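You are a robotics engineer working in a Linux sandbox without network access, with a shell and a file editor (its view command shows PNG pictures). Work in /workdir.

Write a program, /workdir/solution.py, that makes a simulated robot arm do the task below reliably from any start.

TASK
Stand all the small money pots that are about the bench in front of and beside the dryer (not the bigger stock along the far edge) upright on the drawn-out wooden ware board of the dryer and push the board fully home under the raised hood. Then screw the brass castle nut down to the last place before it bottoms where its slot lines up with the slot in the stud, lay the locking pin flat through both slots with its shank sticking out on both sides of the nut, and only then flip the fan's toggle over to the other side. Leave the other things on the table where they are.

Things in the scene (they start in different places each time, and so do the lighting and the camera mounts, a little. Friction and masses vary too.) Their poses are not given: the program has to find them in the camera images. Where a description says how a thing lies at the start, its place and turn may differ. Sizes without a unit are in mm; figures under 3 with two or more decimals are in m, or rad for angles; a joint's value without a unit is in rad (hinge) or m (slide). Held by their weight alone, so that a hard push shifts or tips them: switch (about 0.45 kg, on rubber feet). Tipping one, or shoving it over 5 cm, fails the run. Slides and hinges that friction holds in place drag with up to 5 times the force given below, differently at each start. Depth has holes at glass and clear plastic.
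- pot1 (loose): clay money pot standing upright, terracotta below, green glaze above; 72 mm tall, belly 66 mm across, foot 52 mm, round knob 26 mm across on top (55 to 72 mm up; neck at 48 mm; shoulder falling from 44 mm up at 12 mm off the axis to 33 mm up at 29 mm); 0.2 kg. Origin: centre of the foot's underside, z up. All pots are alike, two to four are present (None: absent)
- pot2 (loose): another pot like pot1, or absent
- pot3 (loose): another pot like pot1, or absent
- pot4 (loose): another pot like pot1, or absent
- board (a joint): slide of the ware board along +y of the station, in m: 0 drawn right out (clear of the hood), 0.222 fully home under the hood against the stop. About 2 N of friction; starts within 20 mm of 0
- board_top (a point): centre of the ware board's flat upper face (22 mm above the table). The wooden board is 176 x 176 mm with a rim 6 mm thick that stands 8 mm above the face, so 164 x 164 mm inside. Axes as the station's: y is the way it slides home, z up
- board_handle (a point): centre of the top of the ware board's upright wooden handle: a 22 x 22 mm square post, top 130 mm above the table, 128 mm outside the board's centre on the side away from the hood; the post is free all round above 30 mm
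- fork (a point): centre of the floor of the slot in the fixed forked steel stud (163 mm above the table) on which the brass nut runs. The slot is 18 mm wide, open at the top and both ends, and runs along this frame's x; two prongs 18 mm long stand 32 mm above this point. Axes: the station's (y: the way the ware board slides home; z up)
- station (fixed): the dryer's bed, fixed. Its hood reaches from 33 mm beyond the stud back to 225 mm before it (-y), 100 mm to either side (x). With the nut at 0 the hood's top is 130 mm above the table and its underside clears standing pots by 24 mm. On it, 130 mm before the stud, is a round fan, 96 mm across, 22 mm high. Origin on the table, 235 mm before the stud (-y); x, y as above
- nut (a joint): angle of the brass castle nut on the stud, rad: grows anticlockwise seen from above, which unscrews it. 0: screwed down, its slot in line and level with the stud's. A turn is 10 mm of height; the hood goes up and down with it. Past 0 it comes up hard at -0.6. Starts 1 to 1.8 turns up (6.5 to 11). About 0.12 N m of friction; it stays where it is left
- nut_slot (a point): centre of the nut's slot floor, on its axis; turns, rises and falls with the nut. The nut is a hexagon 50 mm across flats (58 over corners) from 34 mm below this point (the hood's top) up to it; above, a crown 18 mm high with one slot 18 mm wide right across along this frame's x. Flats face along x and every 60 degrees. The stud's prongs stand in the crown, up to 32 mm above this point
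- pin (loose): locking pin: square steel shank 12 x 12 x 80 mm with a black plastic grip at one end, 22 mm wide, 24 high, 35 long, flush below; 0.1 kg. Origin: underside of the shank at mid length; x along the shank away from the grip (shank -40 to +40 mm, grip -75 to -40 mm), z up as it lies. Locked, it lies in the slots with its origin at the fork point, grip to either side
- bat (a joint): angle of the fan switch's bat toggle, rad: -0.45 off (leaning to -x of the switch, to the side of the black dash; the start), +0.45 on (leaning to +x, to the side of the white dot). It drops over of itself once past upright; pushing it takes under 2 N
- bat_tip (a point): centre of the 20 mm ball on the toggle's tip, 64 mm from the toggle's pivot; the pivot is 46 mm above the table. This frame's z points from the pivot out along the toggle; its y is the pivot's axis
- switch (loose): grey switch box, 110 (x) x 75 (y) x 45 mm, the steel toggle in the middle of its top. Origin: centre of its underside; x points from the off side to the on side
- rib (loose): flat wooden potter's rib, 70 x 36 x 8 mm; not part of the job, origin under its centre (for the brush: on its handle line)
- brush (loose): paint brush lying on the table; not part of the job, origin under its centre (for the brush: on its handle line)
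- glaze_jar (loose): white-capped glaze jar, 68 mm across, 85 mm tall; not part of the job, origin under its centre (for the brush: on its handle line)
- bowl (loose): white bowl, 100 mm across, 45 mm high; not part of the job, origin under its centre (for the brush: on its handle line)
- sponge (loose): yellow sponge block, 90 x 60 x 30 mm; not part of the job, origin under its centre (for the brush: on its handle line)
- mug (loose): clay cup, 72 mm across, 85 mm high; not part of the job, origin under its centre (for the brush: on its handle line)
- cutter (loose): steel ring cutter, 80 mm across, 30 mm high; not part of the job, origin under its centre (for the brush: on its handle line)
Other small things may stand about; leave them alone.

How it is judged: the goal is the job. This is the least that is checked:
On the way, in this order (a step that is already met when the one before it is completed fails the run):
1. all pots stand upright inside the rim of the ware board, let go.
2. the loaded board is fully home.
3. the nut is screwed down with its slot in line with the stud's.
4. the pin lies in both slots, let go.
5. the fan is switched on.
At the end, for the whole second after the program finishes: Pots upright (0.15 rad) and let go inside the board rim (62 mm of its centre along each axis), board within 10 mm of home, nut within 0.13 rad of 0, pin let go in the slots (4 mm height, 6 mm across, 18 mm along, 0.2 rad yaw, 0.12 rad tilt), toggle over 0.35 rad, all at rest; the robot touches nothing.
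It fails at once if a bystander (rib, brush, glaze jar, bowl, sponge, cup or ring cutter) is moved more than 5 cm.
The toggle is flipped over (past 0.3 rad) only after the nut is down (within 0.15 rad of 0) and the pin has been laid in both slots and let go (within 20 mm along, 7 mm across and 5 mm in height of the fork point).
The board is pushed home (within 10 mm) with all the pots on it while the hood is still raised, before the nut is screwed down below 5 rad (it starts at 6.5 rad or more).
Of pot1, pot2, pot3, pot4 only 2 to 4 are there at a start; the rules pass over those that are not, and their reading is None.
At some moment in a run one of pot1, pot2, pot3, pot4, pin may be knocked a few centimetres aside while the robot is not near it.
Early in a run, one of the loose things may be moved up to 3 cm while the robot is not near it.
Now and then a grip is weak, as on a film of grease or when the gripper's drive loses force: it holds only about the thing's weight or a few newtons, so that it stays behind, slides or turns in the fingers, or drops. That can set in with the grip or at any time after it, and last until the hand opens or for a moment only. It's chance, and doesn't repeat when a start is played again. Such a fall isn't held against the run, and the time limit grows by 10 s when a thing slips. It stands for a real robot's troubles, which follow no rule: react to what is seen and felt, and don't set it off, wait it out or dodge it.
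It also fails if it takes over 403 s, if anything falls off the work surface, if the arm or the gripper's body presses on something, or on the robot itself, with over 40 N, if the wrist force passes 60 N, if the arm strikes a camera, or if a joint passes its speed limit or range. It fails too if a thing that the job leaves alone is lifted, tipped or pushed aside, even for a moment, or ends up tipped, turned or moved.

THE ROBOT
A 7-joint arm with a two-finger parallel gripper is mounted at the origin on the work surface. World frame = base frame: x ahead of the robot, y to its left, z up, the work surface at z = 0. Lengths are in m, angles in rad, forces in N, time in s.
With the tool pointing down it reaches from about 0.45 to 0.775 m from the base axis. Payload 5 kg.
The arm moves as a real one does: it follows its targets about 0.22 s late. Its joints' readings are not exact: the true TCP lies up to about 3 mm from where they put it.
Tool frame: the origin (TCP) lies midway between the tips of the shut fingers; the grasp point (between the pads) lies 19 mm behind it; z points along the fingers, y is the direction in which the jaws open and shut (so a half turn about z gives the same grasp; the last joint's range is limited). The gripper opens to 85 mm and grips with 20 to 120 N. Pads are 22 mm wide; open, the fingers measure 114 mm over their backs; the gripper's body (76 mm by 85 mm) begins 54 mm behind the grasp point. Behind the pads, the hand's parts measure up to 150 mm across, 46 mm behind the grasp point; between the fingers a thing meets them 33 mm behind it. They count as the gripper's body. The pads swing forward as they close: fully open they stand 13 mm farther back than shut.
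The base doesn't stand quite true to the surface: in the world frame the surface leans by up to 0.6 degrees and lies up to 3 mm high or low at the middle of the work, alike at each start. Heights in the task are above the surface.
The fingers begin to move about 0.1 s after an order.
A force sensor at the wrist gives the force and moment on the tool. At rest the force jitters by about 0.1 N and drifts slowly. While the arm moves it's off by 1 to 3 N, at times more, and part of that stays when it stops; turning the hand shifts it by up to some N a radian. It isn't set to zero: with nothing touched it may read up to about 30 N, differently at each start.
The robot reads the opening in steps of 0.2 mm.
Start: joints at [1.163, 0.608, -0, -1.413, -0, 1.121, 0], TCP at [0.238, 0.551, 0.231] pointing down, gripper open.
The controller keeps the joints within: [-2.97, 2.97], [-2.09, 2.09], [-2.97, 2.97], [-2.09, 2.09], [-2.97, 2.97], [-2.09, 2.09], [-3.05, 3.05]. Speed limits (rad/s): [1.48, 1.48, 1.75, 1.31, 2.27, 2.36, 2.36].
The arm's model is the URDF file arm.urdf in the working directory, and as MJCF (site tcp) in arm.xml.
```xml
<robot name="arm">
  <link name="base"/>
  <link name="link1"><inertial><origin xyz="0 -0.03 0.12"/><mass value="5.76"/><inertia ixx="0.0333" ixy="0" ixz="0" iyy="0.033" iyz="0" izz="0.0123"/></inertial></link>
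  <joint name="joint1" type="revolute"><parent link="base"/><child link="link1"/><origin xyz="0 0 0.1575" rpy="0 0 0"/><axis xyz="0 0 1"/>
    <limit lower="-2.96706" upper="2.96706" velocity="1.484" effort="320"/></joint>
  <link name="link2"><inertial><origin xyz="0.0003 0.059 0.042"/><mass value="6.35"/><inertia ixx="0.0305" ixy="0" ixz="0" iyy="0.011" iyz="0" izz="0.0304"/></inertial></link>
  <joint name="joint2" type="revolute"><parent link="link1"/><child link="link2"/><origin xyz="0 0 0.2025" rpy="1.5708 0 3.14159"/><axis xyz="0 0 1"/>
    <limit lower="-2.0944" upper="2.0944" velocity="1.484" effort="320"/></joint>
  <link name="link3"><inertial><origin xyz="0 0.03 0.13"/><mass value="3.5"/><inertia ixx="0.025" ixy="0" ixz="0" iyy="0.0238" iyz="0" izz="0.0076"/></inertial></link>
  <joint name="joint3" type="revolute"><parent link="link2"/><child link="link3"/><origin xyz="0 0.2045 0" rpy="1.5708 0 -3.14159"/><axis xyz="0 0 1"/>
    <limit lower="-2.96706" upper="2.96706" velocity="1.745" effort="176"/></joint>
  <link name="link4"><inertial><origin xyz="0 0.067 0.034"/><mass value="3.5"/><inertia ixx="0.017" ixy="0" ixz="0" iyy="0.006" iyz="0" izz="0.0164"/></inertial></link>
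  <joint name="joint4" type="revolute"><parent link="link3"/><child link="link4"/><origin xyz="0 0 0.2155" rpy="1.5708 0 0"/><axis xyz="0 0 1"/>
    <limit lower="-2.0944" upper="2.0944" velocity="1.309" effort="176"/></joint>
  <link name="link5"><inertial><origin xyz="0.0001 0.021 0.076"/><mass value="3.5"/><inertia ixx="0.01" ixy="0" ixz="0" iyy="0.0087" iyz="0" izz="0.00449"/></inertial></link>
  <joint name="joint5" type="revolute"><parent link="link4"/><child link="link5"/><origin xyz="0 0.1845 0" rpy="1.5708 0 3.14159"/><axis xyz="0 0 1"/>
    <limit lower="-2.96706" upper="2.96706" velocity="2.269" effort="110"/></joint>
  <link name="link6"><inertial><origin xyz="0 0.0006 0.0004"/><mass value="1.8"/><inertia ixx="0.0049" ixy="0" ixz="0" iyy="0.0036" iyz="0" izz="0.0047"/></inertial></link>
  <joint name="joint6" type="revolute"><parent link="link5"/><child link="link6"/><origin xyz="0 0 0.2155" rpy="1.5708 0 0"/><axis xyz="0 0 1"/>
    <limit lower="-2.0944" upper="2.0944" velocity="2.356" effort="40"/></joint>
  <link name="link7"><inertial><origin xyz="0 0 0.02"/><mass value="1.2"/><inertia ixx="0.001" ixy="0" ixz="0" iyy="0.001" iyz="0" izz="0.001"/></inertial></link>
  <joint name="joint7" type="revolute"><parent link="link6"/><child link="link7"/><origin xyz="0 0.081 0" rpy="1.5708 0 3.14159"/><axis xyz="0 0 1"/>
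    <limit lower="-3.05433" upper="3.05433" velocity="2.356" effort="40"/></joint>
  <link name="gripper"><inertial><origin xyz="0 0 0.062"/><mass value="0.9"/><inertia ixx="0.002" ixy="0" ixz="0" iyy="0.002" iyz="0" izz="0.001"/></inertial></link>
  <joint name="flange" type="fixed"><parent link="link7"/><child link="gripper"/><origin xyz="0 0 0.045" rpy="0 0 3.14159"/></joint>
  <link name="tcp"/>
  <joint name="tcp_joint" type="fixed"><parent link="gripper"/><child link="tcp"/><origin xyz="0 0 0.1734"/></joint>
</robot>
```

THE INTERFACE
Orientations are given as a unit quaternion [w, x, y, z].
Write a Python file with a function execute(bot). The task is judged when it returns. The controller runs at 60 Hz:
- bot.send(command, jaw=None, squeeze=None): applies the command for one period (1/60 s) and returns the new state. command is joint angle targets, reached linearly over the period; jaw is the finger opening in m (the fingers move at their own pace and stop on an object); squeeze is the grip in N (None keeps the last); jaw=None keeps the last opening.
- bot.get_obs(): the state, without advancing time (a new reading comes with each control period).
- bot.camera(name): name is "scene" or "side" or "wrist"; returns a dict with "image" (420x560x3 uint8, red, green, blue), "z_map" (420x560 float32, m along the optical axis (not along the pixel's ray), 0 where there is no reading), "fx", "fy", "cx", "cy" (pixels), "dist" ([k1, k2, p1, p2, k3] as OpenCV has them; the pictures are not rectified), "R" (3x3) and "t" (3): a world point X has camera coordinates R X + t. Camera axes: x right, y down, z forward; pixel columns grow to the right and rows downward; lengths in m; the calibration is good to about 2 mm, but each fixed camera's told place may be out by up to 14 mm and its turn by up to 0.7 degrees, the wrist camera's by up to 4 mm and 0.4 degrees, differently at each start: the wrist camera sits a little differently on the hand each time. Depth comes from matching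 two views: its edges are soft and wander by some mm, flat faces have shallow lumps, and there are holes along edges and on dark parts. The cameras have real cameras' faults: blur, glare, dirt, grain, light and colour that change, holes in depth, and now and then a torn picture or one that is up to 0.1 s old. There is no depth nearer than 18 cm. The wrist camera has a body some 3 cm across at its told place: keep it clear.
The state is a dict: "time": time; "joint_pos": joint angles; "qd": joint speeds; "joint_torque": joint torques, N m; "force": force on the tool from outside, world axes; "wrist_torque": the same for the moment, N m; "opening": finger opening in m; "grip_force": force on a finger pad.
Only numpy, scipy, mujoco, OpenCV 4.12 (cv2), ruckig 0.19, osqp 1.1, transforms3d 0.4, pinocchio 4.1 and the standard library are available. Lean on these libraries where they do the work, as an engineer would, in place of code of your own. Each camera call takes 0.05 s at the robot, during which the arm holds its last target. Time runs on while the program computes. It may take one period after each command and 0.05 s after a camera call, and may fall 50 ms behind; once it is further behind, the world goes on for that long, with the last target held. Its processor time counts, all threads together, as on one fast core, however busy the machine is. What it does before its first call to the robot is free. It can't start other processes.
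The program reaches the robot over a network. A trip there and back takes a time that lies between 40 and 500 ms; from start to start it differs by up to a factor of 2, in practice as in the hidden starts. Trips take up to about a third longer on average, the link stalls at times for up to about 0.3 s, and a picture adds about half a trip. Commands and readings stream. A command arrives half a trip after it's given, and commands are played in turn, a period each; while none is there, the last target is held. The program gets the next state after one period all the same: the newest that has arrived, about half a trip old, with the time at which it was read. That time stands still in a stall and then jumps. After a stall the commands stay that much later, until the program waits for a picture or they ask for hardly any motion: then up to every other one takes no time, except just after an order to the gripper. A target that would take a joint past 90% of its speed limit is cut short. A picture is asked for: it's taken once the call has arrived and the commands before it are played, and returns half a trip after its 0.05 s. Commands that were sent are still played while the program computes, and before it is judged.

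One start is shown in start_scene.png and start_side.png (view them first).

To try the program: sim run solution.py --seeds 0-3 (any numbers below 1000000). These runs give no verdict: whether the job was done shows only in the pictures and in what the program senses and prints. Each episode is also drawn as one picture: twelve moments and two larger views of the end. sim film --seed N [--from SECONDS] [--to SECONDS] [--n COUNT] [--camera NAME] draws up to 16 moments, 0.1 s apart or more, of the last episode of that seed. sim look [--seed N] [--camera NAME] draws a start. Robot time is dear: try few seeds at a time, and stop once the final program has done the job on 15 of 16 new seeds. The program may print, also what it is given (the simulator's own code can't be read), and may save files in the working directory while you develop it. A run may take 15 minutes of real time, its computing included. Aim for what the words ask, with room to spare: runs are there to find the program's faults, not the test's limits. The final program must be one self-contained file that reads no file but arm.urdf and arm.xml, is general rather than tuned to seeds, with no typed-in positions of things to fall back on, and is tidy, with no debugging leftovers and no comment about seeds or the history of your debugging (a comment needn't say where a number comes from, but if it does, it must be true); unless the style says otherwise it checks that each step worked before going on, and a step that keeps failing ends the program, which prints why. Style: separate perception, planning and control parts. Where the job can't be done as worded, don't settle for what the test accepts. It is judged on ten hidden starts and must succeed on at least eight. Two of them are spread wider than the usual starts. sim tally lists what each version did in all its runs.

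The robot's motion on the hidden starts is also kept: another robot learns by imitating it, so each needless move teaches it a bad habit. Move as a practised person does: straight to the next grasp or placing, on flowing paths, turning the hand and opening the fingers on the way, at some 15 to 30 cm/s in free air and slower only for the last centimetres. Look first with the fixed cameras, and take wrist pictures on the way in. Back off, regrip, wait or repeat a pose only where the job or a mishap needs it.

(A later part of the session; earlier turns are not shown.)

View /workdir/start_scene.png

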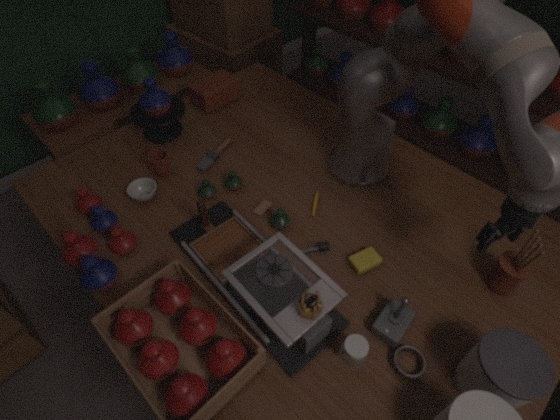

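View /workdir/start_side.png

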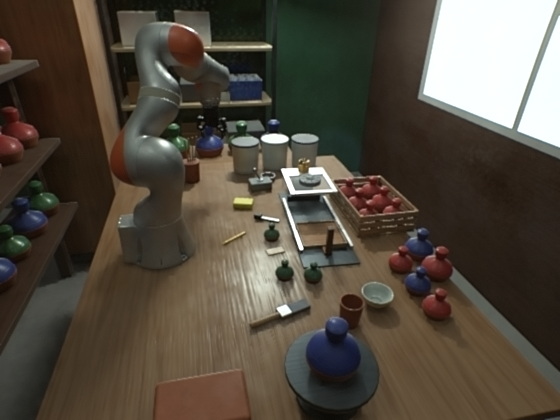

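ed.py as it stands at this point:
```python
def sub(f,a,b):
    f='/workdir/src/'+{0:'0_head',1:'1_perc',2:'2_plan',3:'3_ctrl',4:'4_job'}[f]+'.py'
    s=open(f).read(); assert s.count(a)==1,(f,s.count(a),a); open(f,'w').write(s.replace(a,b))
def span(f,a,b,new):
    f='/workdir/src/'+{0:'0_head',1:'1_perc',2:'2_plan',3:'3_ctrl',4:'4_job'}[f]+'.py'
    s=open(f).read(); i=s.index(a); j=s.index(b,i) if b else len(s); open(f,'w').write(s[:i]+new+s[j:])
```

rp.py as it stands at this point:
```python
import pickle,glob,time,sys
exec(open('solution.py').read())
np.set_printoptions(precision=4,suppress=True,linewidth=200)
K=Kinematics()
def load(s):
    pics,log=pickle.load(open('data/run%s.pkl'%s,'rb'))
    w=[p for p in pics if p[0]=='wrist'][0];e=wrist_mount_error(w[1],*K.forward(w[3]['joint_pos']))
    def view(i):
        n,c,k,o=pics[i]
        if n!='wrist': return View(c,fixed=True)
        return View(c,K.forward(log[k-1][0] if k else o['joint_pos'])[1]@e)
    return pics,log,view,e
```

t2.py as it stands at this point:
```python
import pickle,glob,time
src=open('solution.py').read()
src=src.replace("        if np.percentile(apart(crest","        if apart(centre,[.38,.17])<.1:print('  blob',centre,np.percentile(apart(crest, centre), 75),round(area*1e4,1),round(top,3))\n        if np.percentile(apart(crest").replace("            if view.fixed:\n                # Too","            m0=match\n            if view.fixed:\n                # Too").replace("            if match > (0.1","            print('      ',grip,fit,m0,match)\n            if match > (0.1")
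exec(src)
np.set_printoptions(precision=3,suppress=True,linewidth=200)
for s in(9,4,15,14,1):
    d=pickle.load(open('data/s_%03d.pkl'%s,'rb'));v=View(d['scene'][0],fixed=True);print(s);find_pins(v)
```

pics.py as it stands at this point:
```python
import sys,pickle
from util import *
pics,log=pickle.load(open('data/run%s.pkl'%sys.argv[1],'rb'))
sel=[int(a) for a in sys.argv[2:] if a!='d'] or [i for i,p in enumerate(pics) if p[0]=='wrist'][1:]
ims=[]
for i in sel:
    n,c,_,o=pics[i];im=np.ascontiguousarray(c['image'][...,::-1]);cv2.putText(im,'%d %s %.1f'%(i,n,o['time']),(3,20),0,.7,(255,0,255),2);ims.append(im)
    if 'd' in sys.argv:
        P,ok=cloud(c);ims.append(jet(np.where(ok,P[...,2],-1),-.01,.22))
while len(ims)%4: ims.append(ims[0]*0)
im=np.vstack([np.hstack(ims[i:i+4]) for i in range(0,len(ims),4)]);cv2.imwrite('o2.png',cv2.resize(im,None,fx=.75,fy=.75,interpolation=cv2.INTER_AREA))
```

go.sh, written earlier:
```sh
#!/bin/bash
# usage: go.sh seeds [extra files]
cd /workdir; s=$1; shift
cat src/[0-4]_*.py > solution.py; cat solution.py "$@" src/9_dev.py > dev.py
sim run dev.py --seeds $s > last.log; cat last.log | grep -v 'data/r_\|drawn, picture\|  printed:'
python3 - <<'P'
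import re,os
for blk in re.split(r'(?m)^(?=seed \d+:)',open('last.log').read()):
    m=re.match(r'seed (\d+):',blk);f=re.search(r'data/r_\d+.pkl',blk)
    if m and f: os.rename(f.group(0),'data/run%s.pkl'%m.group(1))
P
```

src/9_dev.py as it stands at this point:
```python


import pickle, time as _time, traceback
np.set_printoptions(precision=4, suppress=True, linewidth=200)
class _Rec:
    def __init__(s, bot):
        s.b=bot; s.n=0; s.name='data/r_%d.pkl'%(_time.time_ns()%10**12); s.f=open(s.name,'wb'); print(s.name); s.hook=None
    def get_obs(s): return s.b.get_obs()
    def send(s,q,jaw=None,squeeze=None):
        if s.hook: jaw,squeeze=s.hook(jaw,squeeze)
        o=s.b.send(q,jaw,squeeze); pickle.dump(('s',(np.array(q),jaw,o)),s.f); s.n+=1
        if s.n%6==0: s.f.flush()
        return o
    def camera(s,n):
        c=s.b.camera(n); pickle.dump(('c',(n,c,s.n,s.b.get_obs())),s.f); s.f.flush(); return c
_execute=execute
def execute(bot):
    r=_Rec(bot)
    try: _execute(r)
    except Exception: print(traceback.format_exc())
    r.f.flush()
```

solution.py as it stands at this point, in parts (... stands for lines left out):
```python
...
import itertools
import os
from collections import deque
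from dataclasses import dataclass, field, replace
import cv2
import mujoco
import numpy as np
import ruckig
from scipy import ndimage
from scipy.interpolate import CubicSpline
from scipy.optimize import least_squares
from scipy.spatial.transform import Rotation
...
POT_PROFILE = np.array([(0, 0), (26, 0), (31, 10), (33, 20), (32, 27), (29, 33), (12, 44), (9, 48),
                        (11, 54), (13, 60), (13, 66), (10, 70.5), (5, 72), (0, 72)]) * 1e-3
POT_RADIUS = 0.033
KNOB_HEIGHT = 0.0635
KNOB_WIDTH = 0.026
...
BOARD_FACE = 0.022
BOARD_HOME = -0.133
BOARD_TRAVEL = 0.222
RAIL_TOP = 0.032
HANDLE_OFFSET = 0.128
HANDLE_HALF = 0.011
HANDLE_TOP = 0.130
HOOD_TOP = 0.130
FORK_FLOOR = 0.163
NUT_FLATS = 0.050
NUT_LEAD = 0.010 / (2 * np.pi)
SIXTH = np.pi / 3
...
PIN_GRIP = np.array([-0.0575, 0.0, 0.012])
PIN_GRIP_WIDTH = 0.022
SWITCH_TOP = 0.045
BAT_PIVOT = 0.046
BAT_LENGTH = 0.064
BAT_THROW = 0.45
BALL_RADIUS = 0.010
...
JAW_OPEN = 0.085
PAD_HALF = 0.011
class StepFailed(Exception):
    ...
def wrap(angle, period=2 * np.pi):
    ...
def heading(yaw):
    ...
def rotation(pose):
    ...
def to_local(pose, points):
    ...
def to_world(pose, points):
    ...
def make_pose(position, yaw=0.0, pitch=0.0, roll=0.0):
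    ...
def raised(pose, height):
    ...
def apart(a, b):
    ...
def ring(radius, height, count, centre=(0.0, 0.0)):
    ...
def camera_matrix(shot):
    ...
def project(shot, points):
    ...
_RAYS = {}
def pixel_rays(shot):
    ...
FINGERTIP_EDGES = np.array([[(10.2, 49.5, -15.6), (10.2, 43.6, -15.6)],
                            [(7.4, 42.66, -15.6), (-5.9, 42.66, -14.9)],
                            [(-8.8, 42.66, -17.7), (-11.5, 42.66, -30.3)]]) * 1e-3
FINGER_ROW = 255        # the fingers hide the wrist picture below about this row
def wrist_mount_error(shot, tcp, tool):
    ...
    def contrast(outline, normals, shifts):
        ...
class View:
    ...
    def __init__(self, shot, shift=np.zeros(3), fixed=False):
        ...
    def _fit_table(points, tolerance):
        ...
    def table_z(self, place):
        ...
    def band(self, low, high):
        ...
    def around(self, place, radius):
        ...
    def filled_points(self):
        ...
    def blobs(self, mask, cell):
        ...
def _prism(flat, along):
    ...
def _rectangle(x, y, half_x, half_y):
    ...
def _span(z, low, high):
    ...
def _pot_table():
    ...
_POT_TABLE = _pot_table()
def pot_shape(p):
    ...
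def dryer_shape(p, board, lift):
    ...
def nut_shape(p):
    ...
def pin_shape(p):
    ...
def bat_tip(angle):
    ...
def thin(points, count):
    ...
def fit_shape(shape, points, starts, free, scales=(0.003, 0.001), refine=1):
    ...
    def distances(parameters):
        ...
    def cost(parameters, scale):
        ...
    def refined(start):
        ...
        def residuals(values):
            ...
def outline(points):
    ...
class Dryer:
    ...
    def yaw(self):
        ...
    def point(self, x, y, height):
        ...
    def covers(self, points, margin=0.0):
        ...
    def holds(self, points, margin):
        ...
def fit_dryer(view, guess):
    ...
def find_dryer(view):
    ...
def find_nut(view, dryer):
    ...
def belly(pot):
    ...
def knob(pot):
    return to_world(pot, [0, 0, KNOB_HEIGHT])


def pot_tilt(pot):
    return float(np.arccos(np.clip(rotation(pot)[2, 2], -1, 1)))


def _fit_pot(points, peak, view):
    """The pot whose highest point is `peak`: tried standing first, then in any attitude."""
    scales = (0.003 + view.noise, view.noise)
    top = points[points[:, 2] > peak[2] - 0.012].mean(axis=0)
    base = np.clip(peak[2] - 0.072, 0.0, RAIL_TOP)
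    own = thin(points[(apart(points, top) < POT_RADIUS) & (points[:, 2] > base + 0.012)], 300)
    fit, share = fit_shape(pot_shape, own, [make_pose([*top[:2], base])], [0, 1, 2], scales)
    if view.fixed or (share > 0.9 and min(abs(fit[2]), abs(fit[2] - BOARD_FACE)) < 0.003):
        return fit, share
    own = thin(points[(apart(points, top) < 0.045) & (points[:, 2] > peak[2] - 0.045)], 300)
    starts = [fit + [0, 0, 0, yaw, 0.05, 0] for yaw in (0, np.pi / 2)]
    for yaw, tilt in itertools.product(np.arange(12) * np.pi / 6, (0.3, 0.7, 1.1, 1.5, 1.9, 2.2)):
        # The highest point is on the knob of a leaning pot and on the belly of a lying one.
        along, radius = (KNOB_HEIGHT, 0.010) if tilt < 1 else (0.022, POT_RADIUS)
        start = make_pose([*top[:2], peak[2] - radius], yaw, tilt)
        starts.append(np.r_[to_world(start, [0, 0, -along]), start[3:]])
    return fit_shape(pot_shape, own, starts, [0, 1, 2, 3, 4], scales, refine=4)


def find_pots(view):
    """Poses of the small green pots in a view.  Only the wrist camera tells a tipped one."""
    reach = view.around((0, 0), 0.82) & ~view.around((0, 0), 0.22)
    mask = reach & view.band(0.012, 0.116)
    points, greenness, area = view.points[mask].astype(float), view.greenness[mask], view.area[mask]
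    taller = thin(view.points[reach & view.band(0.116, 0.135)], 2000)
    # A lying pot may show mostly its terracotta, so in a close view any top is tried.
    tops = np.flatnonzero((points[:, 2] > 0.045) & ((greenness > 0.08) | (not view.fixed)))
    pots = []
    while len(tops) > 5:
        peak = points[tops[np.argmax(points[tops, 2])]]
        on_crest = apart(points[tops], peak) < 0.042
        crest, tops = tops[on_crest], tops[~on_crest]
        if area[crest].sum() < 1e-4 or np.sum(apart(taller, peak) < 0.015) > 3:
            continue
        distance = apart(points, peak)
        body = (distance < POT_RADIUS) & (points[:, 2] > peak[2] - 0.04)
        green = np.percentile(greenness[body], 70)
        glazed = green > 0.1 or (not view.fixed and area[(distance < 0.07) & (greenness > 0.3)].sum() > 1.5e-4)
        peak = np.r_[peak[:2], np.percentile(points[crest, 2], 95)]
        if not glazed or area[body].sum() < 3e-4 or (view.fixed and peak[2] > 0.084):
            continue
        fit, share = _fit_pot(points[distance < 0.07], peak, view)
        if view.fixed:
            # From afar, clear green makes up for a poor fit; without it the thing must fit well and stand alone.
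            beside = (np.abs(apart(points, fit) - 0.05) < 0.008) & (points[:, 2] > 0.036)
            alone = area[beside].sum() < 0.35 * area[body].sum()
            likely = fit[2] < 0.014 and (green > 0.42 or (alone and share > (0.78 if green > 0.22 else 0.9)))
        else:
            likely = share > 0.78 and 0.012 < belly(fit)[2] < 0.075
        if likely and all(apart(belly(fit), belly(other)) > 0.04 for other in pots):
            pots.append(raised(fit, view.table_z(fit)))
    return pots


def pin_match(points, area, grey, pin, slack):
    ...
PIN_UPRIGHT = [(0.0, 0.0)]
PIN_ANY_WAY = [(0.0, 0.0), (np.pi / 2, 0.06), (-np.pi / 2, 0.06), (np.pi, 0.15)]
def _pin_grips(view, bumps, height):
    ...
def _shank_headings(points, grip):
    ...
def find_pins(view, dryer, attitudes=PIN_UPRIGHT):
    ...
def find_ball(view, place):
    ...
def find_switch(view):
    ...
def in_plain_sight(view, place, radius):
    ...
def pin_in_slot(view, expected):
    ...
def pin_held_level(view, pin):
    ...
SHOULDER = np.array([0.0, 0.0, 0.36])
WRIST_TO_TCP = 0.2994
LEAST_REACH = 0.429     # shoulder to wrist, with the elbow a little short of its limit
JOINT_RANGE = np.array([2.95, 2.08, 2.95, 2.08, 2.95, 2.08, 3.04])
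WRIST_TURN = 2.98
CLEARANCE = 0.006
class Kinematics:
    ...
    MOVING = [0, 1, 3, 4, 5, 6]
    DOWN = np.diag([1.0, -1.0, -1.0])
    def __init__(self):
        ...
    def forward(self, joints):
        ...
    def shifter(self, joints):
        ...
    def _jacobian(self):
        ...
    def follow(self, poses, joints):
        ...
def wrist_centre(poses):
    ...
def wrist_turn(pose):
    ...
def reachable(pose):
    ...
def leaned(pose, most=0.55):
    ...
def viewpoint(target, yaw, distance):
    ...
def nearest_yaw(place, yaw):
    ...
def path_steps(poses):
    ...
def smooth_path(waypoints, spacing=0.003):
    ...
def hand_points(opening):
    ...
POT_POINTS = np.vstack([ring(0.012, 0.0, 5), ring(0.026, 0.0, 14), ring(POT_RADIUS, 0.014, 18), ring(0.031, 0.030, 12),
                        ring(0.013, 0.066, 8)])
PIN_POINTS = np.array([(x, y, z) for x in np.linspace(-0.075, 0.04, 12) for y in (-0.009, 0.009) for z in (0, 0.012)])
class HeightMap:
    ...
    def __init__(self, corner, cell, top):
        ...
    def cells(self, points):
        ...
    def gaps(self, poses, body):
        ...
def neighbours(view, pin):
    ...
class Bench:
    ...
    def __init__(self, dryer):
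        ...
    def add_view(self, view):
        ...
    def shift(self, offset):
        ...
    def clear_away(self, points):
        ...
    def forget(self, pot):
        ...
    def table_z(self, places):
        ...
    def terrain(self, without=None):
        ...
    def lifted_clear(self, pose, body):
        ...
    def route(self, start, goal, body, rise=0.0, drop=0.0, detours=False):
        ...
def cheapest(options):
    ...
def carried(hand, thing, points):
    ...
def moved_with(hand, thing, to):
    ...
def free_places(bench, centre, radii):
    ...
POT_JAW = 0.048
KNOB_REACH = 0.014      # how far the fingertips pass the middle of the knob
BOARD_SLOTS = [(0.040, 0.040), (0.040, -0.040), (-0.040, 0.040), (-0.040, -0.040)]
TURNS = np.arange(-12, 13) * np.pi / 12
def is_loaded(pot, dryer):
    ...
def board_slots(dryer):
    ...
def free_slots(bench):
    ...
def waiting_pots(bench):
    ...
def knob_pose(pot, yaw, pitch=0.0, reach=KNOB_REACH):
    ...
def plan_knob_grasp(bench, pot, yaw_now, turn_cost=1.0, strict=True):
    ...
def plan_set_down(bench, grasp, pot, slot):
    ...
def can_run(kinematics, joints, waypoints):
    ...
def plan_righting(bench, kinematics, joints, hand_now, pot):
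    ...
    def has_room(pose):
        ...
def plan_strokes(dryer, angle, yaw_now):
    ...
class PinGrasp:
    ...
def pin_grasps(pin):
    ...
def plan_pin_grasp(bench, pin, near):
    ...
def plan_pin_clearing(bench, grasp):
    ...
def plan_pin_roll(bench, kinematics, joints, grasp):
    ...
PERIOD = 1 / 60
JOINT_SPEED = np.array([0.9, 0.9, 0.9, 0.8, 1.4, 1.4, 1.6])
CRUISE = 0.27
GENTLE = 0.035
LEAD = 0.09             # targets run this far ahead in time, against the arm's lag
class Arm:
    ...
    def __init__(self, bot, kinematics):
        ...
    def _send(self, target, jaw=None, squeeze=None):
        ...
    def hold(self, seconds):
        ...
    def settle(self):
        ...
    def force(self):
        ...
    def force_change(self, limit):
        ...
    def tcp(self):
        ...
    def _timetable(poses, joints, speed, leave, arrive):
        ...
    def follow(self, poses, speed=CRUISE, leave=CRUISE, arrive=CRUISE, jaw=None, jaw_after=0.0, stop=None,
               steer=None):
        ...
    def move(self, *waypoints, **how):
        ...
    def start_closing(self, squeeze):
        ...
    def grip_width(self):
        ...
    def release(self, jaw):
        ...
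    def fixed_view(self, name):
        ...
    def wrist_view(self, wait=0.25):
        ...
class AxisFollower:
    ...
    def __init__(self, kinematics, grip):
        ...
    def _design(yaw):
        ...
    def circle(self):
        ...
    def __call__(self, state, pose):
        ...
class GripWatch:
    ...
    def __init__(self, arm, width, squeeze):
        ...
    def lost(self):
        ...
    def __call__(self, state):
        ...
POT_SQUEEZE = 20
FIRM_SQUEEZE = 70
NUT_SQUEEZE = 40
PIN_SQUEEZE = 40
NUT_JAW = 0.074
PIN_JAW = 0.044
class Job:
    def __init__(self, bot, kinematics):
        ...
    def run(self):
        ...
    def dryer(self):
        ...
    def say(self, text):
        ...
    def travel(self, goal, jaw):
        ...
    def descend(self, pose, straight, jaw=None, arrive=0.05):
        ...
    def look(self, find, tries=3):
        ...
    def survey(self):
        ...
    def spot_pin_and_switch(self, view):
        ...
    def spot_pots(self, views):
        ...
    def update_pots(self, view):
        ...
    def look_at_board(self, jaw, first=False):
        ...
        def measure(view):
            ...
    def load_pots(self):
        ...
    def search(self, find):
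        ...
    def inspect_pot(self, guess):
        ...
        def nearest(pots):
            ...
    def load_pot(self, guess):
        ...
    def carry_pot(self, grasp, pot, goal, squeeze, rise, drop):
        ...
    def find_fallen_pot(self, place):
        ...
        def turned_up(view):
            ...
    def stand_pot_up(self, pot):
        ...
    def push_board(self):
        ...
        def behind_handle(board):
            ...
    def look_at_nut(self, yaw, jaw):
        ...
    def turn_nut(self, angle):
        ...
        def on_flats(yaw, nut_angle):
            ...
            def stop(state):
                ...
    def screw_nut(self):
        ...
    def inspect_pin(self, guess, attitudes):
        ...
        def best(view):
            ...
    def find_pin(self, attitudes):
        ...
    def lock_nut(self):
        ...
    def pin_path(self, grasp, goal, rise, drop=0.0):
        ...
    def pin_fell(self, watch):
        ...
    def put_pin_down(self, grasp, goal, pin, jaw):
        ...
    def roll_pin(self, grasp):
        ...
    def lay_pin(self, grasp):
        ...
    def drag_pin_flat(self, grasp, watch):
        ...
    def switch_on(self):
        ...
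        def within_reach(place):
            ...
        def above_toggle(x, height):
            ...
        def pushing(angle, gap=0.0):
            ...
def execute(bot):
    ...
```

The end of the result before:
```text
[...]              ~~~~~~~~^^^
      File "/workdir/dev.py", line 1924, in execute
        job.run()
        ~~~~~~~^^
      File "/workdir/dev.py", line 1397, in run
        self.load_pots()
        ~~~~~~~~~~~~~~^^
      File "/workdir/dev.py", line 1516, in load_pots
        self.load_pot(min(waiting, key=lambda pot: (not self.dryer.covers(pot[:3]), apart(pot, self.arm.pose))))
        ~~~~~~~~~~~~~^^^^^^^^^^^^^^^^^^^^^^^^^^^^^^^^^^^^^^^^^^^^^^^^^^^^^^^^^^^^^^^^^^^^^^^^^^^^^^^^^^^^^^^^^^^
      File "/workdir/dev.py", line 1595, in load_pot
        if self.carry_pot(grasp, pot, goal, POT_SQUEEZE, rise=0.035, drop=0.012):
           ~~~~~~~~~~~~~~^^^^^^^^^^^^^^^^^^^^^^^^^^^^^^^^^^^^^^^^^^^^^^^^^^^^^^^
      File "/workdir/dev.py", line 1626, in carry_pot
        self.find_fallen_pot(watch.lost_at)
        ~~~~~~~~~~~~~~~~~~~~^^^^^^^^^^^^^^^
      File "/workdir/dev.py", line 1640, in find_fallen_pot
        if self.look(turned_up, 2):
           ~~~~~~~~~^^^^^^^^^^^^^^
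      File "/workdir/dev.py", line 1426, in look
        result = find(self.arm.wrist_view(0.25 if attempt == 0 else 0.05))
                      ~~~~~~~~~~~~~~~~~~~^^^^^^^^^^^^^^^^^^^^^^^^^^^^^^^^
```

```bash
cd /workdir && python3 - <<'E'
from ed import *
span(1,'def _fit_pot(','def find_pots','''def _fit_pot(points, peak, view):
    """The pot whose highest point is `peak`: tried standing first, then in any attitude."""
    scales = (0.003 + view.noise, view.noise)
    top = points[(points[:, 2] > peak[2] - 0.012) & (apart(points, peak) < 0.036)].mean(axis=0)
    base = np.clip(peak[2] - 0.072, 0.0, RAIL_TOP)
    own = thin(points[(apart(points, top) < POT_RADIUS) & (points[:, 2] > base + 0.012)], 300)
    fit, share = fit_shape(pot_shape, own, [make_pose([*top[:2], base])], [0, 1, 2], scales)
    if view.fixed or (share > 0.9 and min(abs(fit[2]), abs(fit[2] - BOARD_FACE)) < 0.003):
        return fit, share
    own = thin(points[(apart(points, top) < 0.045) & (points[:, 2] > peak[2] - 0.045)], 400)
    starts = [fit + [0, 0, 0, yaw, 0.05, 0] for yaw in (0, np.pi / 2)]
    for yaw, tilt in itertools.product(np.arange(12) * np.pi / 6, (0.3, 0.7, 1.1, 1.5, 1.9, 2.2)):
        # The highest point is on the knob of a leaning pot and on the belly of a lying one.
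        along, radius = (KNOB_HEIGHT, 0.010) if tilt < 1 else (0.022, POT_RADIUS)
        start = make_pose([*top[:2], peak[2] - radius], yaw, tilt)
        starts.append(np.r_[to_world(start, [0, 0, -along]), start[3:]])
    fit, _ = fit_shape(pot_shape, own, starts, [0, 1, 2, 3, 4], scales, refine=4)
    # Points beyond its outline may be on a neighbour that it touches.
    inside = (apart(own, belly(fit)) < POT_RADIUS - 0.002) | (apart(own, knob(fit)) < KNOB_WIDTH / 2)
    on_pot = np.abs(pot_shape(to_local(fit, own))) < 2.5 * view.noise
    return fit, np.sum(on_pot & inside) / max(inside.sum(), 0.5 * len(own))


''')
E
cat > src/9_dev.py <<'E'


import pickle, time as _time, traceback
np.set_printoptions(precision=4, suppress=True, linewidth=200)
class _Rec:
    def __init__(s, bot):
        s.b=bot; s.n=0; s.name='data/r_%d.pkl'%(_time.time_ns()%10**12); s.f=open(s.name,'wb'); print(s.name); s.hook=None; s.k=0
    def get_obs(s): return s.b.get_obs()
    def send(s,q,jaw=None,squeeze=None):
        if s.hook: jaw,squeeze=s.hook(jaw,squeeze)
        o=s.b.send(q,jaw,squeeze); pickle.dump(('s',(np.array(q),jaw,o)),s.f); s.n+=1
        if s.n%6==0: s.f.flush()
        return o
    def camera(s,n):
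        c=s.b.camera(n); pickle.dump(('c',(n,c,s.n,s.b.get_obs())),s.f); s.f.flush(); s.k+=1
        if s.k%20==0: s.f.close(); s.f=open(s.name+'.%02d'%(s.k//20),'wb')
        return c
_execute=execute
def execute(bot):
    r=_Rec(bot)
    try: _execute(r)
    except Exception: print(traceback.format_exc())
    r.f.flush()
E
python3 - <<'E'
s=open('/workdir/go.sh').read()
a=s.index("        L={'s'")
s=s[:a]+'''        import glob
        L={'s':[],'c':[]}
        for name in sorted(glob.glob(f.group(0)+'*')):
            h=open(name,'rb')
            try:
                while True: k,v=pickle.load(h);L[k].append(v)
            except Exception: pass
            os.remove(name)
        pickle.dump((L['c'],L['s']),open('data/run%s.pkl'%m.group(1),'wb'))
P
sim tally | tail -2
'''
open('/workdir/go.sh','w').write(s)
E
cat src/[0-4]_*.py > solution.py
cat > t2.py <<'E'
from rp import *
for s in map(int,sys.argv[1:]):
    pics,log,view,e=load(s)
    for i,p in enumerate(pics):
        if p[0]!='wrist' or i<3: continue
        v=view(i);t=time.time();r=find_pots(v)
        print(s,i,'%.1f'%p[3]['time'],'%.2fs'%(time.time()-t),*[(x[:3].round(3),round(pot_tilt(x),2),int(in_plain_sight(v,belly(x),POT_RADIUS))) for x in r])
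E
python3 t2.py 6 7 8; python3 pics.py 6
```

View /workdir/o2.png

```text
6 3 4.9 0.01s (array([ 0.413, -0.381, -0.001]), 0.0, 0)
6 4 7.1 0.01s (array([ 0.425, -0.035,  0.001]), 0.0, 1)
6 5 16.7 0.01s (array([ 0.412, -0.378, -0.002]), 0.0, 1) (array([ 0.497, -0.489, -0.004]), 0.0, 0)
6 6 23.7 0.01s (array([ 0.496, -0.489, -0.003]), 0.0, 1)
6 7 29.1 0.04s (array([ 0.446, -0.336, -0.002]), 0.0, 1)
6 8 30.6 0.01s (array([ 0.446, -0.335, -0.002]), 0.0, 1)
6 9 39.2 0.02s (array([ 0.546, -0.066,  0.022]), 0.0, 1) (array([ 0.65 , -0.102,  0.021]), 0.0, 1) (array([ 0.586, -0.12 ,  0.022]), 0.0, 1)
6 12 40.5 0.02s (array([ 0.586, -0.12 ,  0.022]), 0.0, 1) (array([ 0.65 , -0.102,  0.021]), 0.0, 1) (array([ 0.546, -0.066,  0.022]), 0.0, 1)
6 15 42.6 0.06s (array([ 0.65 , -0.103,  0.022]), 0.0, 1) (array([ 0.586, -0.121,  0.022]), 0.0, 1) (array([ 0.546, -0.067,  0.023]), 0.0, 0)
6 16 44.8 0.01s (array([ 0.586, -0.118,  0.02 ]), 0.0, 0) (array([ 0.546, -0.064,  0.021]), 0.0, 1)
6 17 46.8 0.14s
6 18 48.8 0.05s (array([ 0.647, -0.1  ,  0.023]), 0.0, 0)
6 19 52.0 0.01s (array([ 0.549, -0.067,  0.022]), 0.0, 1)
6 20 54.2 0.21s
6 21 56.4 0.18s
6 22 59.4 0.02s (array([ 0.586, -0.12 ,  0.022]), 0.0, 1) (array([ 0.65 , -0.102,  0.021]), 0.0, 1) (array([ 0.546, -0.066,  0.022]), 0.0, 1)
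7 3 5.5 0.00s
7 4 7.6 0.01s (array([ 0.413, -0.141, -0.   ]), 0.0, 1) (array([ 0.436, -0.234, -0.001]), 0.0, 1)
7 5 13.2 0.01s (array([ 0.457, -0.146,  0.001]), 0.0, 0)
7 6 15.5 0.02s (array([ 0.436, -0.235, -0.001]), 0.0, 0) (array([ 0.459, -0.145,  0.   ]), 0.0, 1)
7 7 22.2 0.09s (array([ 0.435, -0.233, -0.001]), 0.0, 1)
7 8 30.8 0.01s (array([0.411, 0.08 , 0.002]), 0.0, 1)
7 9 38.0 0.01s (array([ 0.465, -0.43 , -0.003]), 0.0, 1)
7 10 43.7 0.12s (array([ 0.525, -0.152,  0.029]), 0.01, 1) (array([ 0.461, -0.335, -0.002]), 0.0, 1)
7 11 45.5 0.05s (array([ 0.526, -0.154,  0.03 ]), 0.01, 1) (array([ 0.611, -0.146,  0.021]), 0.0, 0) (array([ 0.462, -0.336, -0.001]), 0.0, 0)
7 12 50.9 0.09s (array([ 0.526, -0.154,  0.029]), 0.01, 1) (array([ 0.61 , -0.146,  0.021]), 0.0, 1) (array([ 0.461, -0.337, -0.001]), 0.0, 1)
7 13 56.7 0.05s (array([ 0.61 , -0.148,  0.021]), 0.0, 1)
7 14 57.3 0.05s (array([ 0.61 , -0.148,  0.021]), 0.0, 1) (array([ 0.679, -0.172,  0.025]), 1.2, 0)
7 15 59.0 0.05s (array([ 0.672, -0.168,  0.02 ]), 0.0, 0) (array([ 0.609, -0.148,  0.021]), 0.0, 1) (array([ 0.461, -0.338, -0.   ]), 0.0, 1) (array([ 0.48 , -0.061,  0.039]), 1.92, 1)
7 16 59.5 0.05s (array([ 0.672, -0.168,  0.02 ]), 0.0, 0) (array([ 0.609, -0.148,  0.021]), 0.0, 1) (array([ 0.461, -0.337, -0.   ]), 0.0, 1) (array([ 0.48 , -0.062,  0.038]), 1.9, 1)
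7 19 62.2 0.03s (array([ 0.671, -0.17 ,  0.022]), 0.0, 1) (array([ 0.61 , -0.149,  0.022]), 0.0, 1) (array([ 0.461, -0.339,  0.001]), 0.0, 0)
7 20 64.5 0.07s (array([ 0.461, -0.335, -0.002]), 0.0, 1) (array([ 0.48 , -0.059,  0.037]), 1.9, 1)
7 21 66.7 0.24s (array([ 0.607, -0.143,  0.021]), 0.03, 0) (array([ 0.458, -0.333, -0.001]), 0.0, 1)
7 22 69.0 0.01s (array([ 0.669, -0.167,  0.022]), 0.0, 0)
7 23 72.4 0.04s (array([ 0.484, -0.063,  0.039]), 1.91, 1)
7 24 74.7 0.24s
7 25 77.2 0.31s
8 3 5.3 0.01s (array([ 0.562, -0.399, -0.   ]), 0.0, 0)
8 4 7.4 0.01s (array([ 0.429, -0.066,  0.001]), 0.0, 1) (array([ 0.44, -0.23,  0.  ]), 0.0, 0)
8 5 12.5 0.01s (array([ 0.438, -0.231,  0.001]), 0.0, 0) (array([ 0.467, -0.067,  0.002]), 0.0, 0)
8 6 14.1 0.01s (array([ 0.468, -0.066,  0.001]), 0.0, 1) (array([ 0.439, -0.23 ,  0.001]), 0.0, 0)
8 7 20.9 0.01s (array([ 0.439, -0.229, -0.   ]), 0.0, 1)
8 8 26.9 0.02s (array([ 0.672, -0.157,  0.022]), 0.0, 1) (array([ 0.61 , -0.08 ,  0.023]), 0.0, 1)
8 9 33.4 0.01s (array([ 0.561, -0.397, -0.001]), 0.0, 1)
8 10 38.8 0.05s (array([ 0.671, -0.156,  0.021]), 0.0, 0) (array([ 0.494, -0.284,  0.038]), 1.91, 1)
8 11 39.1 0.04s (array([ 0.671, -0.156,  0.021]), 0.0, 0) (array([ 0.493, -0.284,  0.038]), 1.9, 1)
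8 12 40.7 0.08s (array([ 0.67 , -0.155,  0.021]), 0.0, 1) (array([ 0.296, -0.238,  0.003]), 0.0, 1) (array([ 0.492, -0.283,  0.038]), 1.91, 1)
8 13 41.1 0.08s (array([ 0.67 , -0.156,  0.021]), 0.0, 1) (array([ 0.297, -0.237,  0.003]), 0.0, 1) (array([ 0.492, -0.284,  0.038]), 1.9, 1)
8 16 43.9 0.07s (array([ 0.494, -0.283,  0.037]), 1.91, 1)
8 17 45.3 0.09s (array([ 0.67 , -0.155,  0.02 ]), 0.0, 0) (array([ 0.298, -0.236,  0.002]), 0.0, 0) (array([ 0.493, -0.283,  0.037]), 1.91, 1)
8 18 45.8 0.09s (array([ 0.671, -0.155,  0.021]), 0.0, 0) (array([ 0.298, -0.237,  0.002]), 0.0, 0) (array([ 0.493, -0.282,  0.037]), 1.91, 1)
8 19 47.3 0.05s (array([ 0.67 , -0.155,  0.02 ]), 0.0, 1) (array([ 0.665, -0.074,  0.021]), 0.0, 0) (array([ 0.296, -0.236,  0.002]), 0.0, 0) (array([ 0.492, -0.285,  0.036]), 1.88, 1)
8 20 47.8 0.05s (array([ 0.67 , -0.156,  0.02 ]), 0.0, 1) (array([ 0.665, -0.074,  0.021]), 0.0, 0) (array([ 0.296, -0.236,  0.002]), 0.0, 0) (array([ 0.493, -0.284,  0.036]), 1.89, 1)
8 21 49.8 0.04s (array([ 0.299, -0.235,  0.   ]), 0.0, 1)
8 22 56.6 0.02s (array([ 0.587, -0.083,  0.023]), 0.0, 1) (array([ 0.668, -0.077,  0.022]), 0.0, 1) (array([ 0.672, -0.157,  0.022]), 0.0, 1)
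8 25 59.3 0.07s (array([ 0.494, -0.283,  0.037]), 1.92, 1)
8 26 60.8 0.12s (array([ 0.585, -0.081,  0.022]), 0.0, 0) (array([ 0.67 , -0.155,  0.02 ]), 0.02, 0) (array([ 0.493, -0.284,  0.036]), 1.9, 1)
8 27 61.2 0.12s (array([ 0.585, -0.081,  0.022]), 0.0, 0) (array([ 0.671, -0.155,  0.02 ]), 0.01, 0) (array([ 0.493, -0.283,  0.037]), 1.9, 1)
8 28 62.8 0.05s (array([ 0.585, -0.081,  0.022]), 0.0, 0) (array([ 0.67 , -0.156,  0.02 ]), 0.0, 1) (array([ 0.665, -0.075,  0.021]), 0.0, 1) (array([ 0.493, -0.283,  0.036]), 1.89, 1)
8 29 63.3 0.05s (array([ 0.67 , -0.156,  0.02 ]), 0.0, 1) (array([ 0.666, -0.075,  0.021]), 0.0, 1) (array([ 0.585, -0.081,  0.022]), 0.0, 0) (array([ 0.492, -0.283,  0.037]), 1.91, 1)
8 30 65.2 0.02s (array([ 0.672, -0.157,  0.022]), 0.0, 1) (array([ 0.668, -0.077,  0.022]), 0.0, 1) (array([ 0.587, -0.083,  0.023]), 0.0, 1)
8 33 68.0 0.04s (array([ 0.495, -0.282,  0.036]), 1.89, 1)
8 34 68.7 0.04s (array([ 0.495, -0.283,  0.037]), 1.91, 1)
8 35 78.7 0.04s (array([ 0.586, -0.081,  0.021]), 0.0, 0) (array([ 0.417, -0.174,  0.038]), 1.91, 1)
8 36 79.3 0.04s (array([ 0.587, -0.081,  0.021]), 0.0, 0) (array([ 0.418, -0.174,  0.038]), 1.91, 1)
8 37 89.1 0.01s (array([ 0.425, -0.241, -0.   ]), 0.0, 1)
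```

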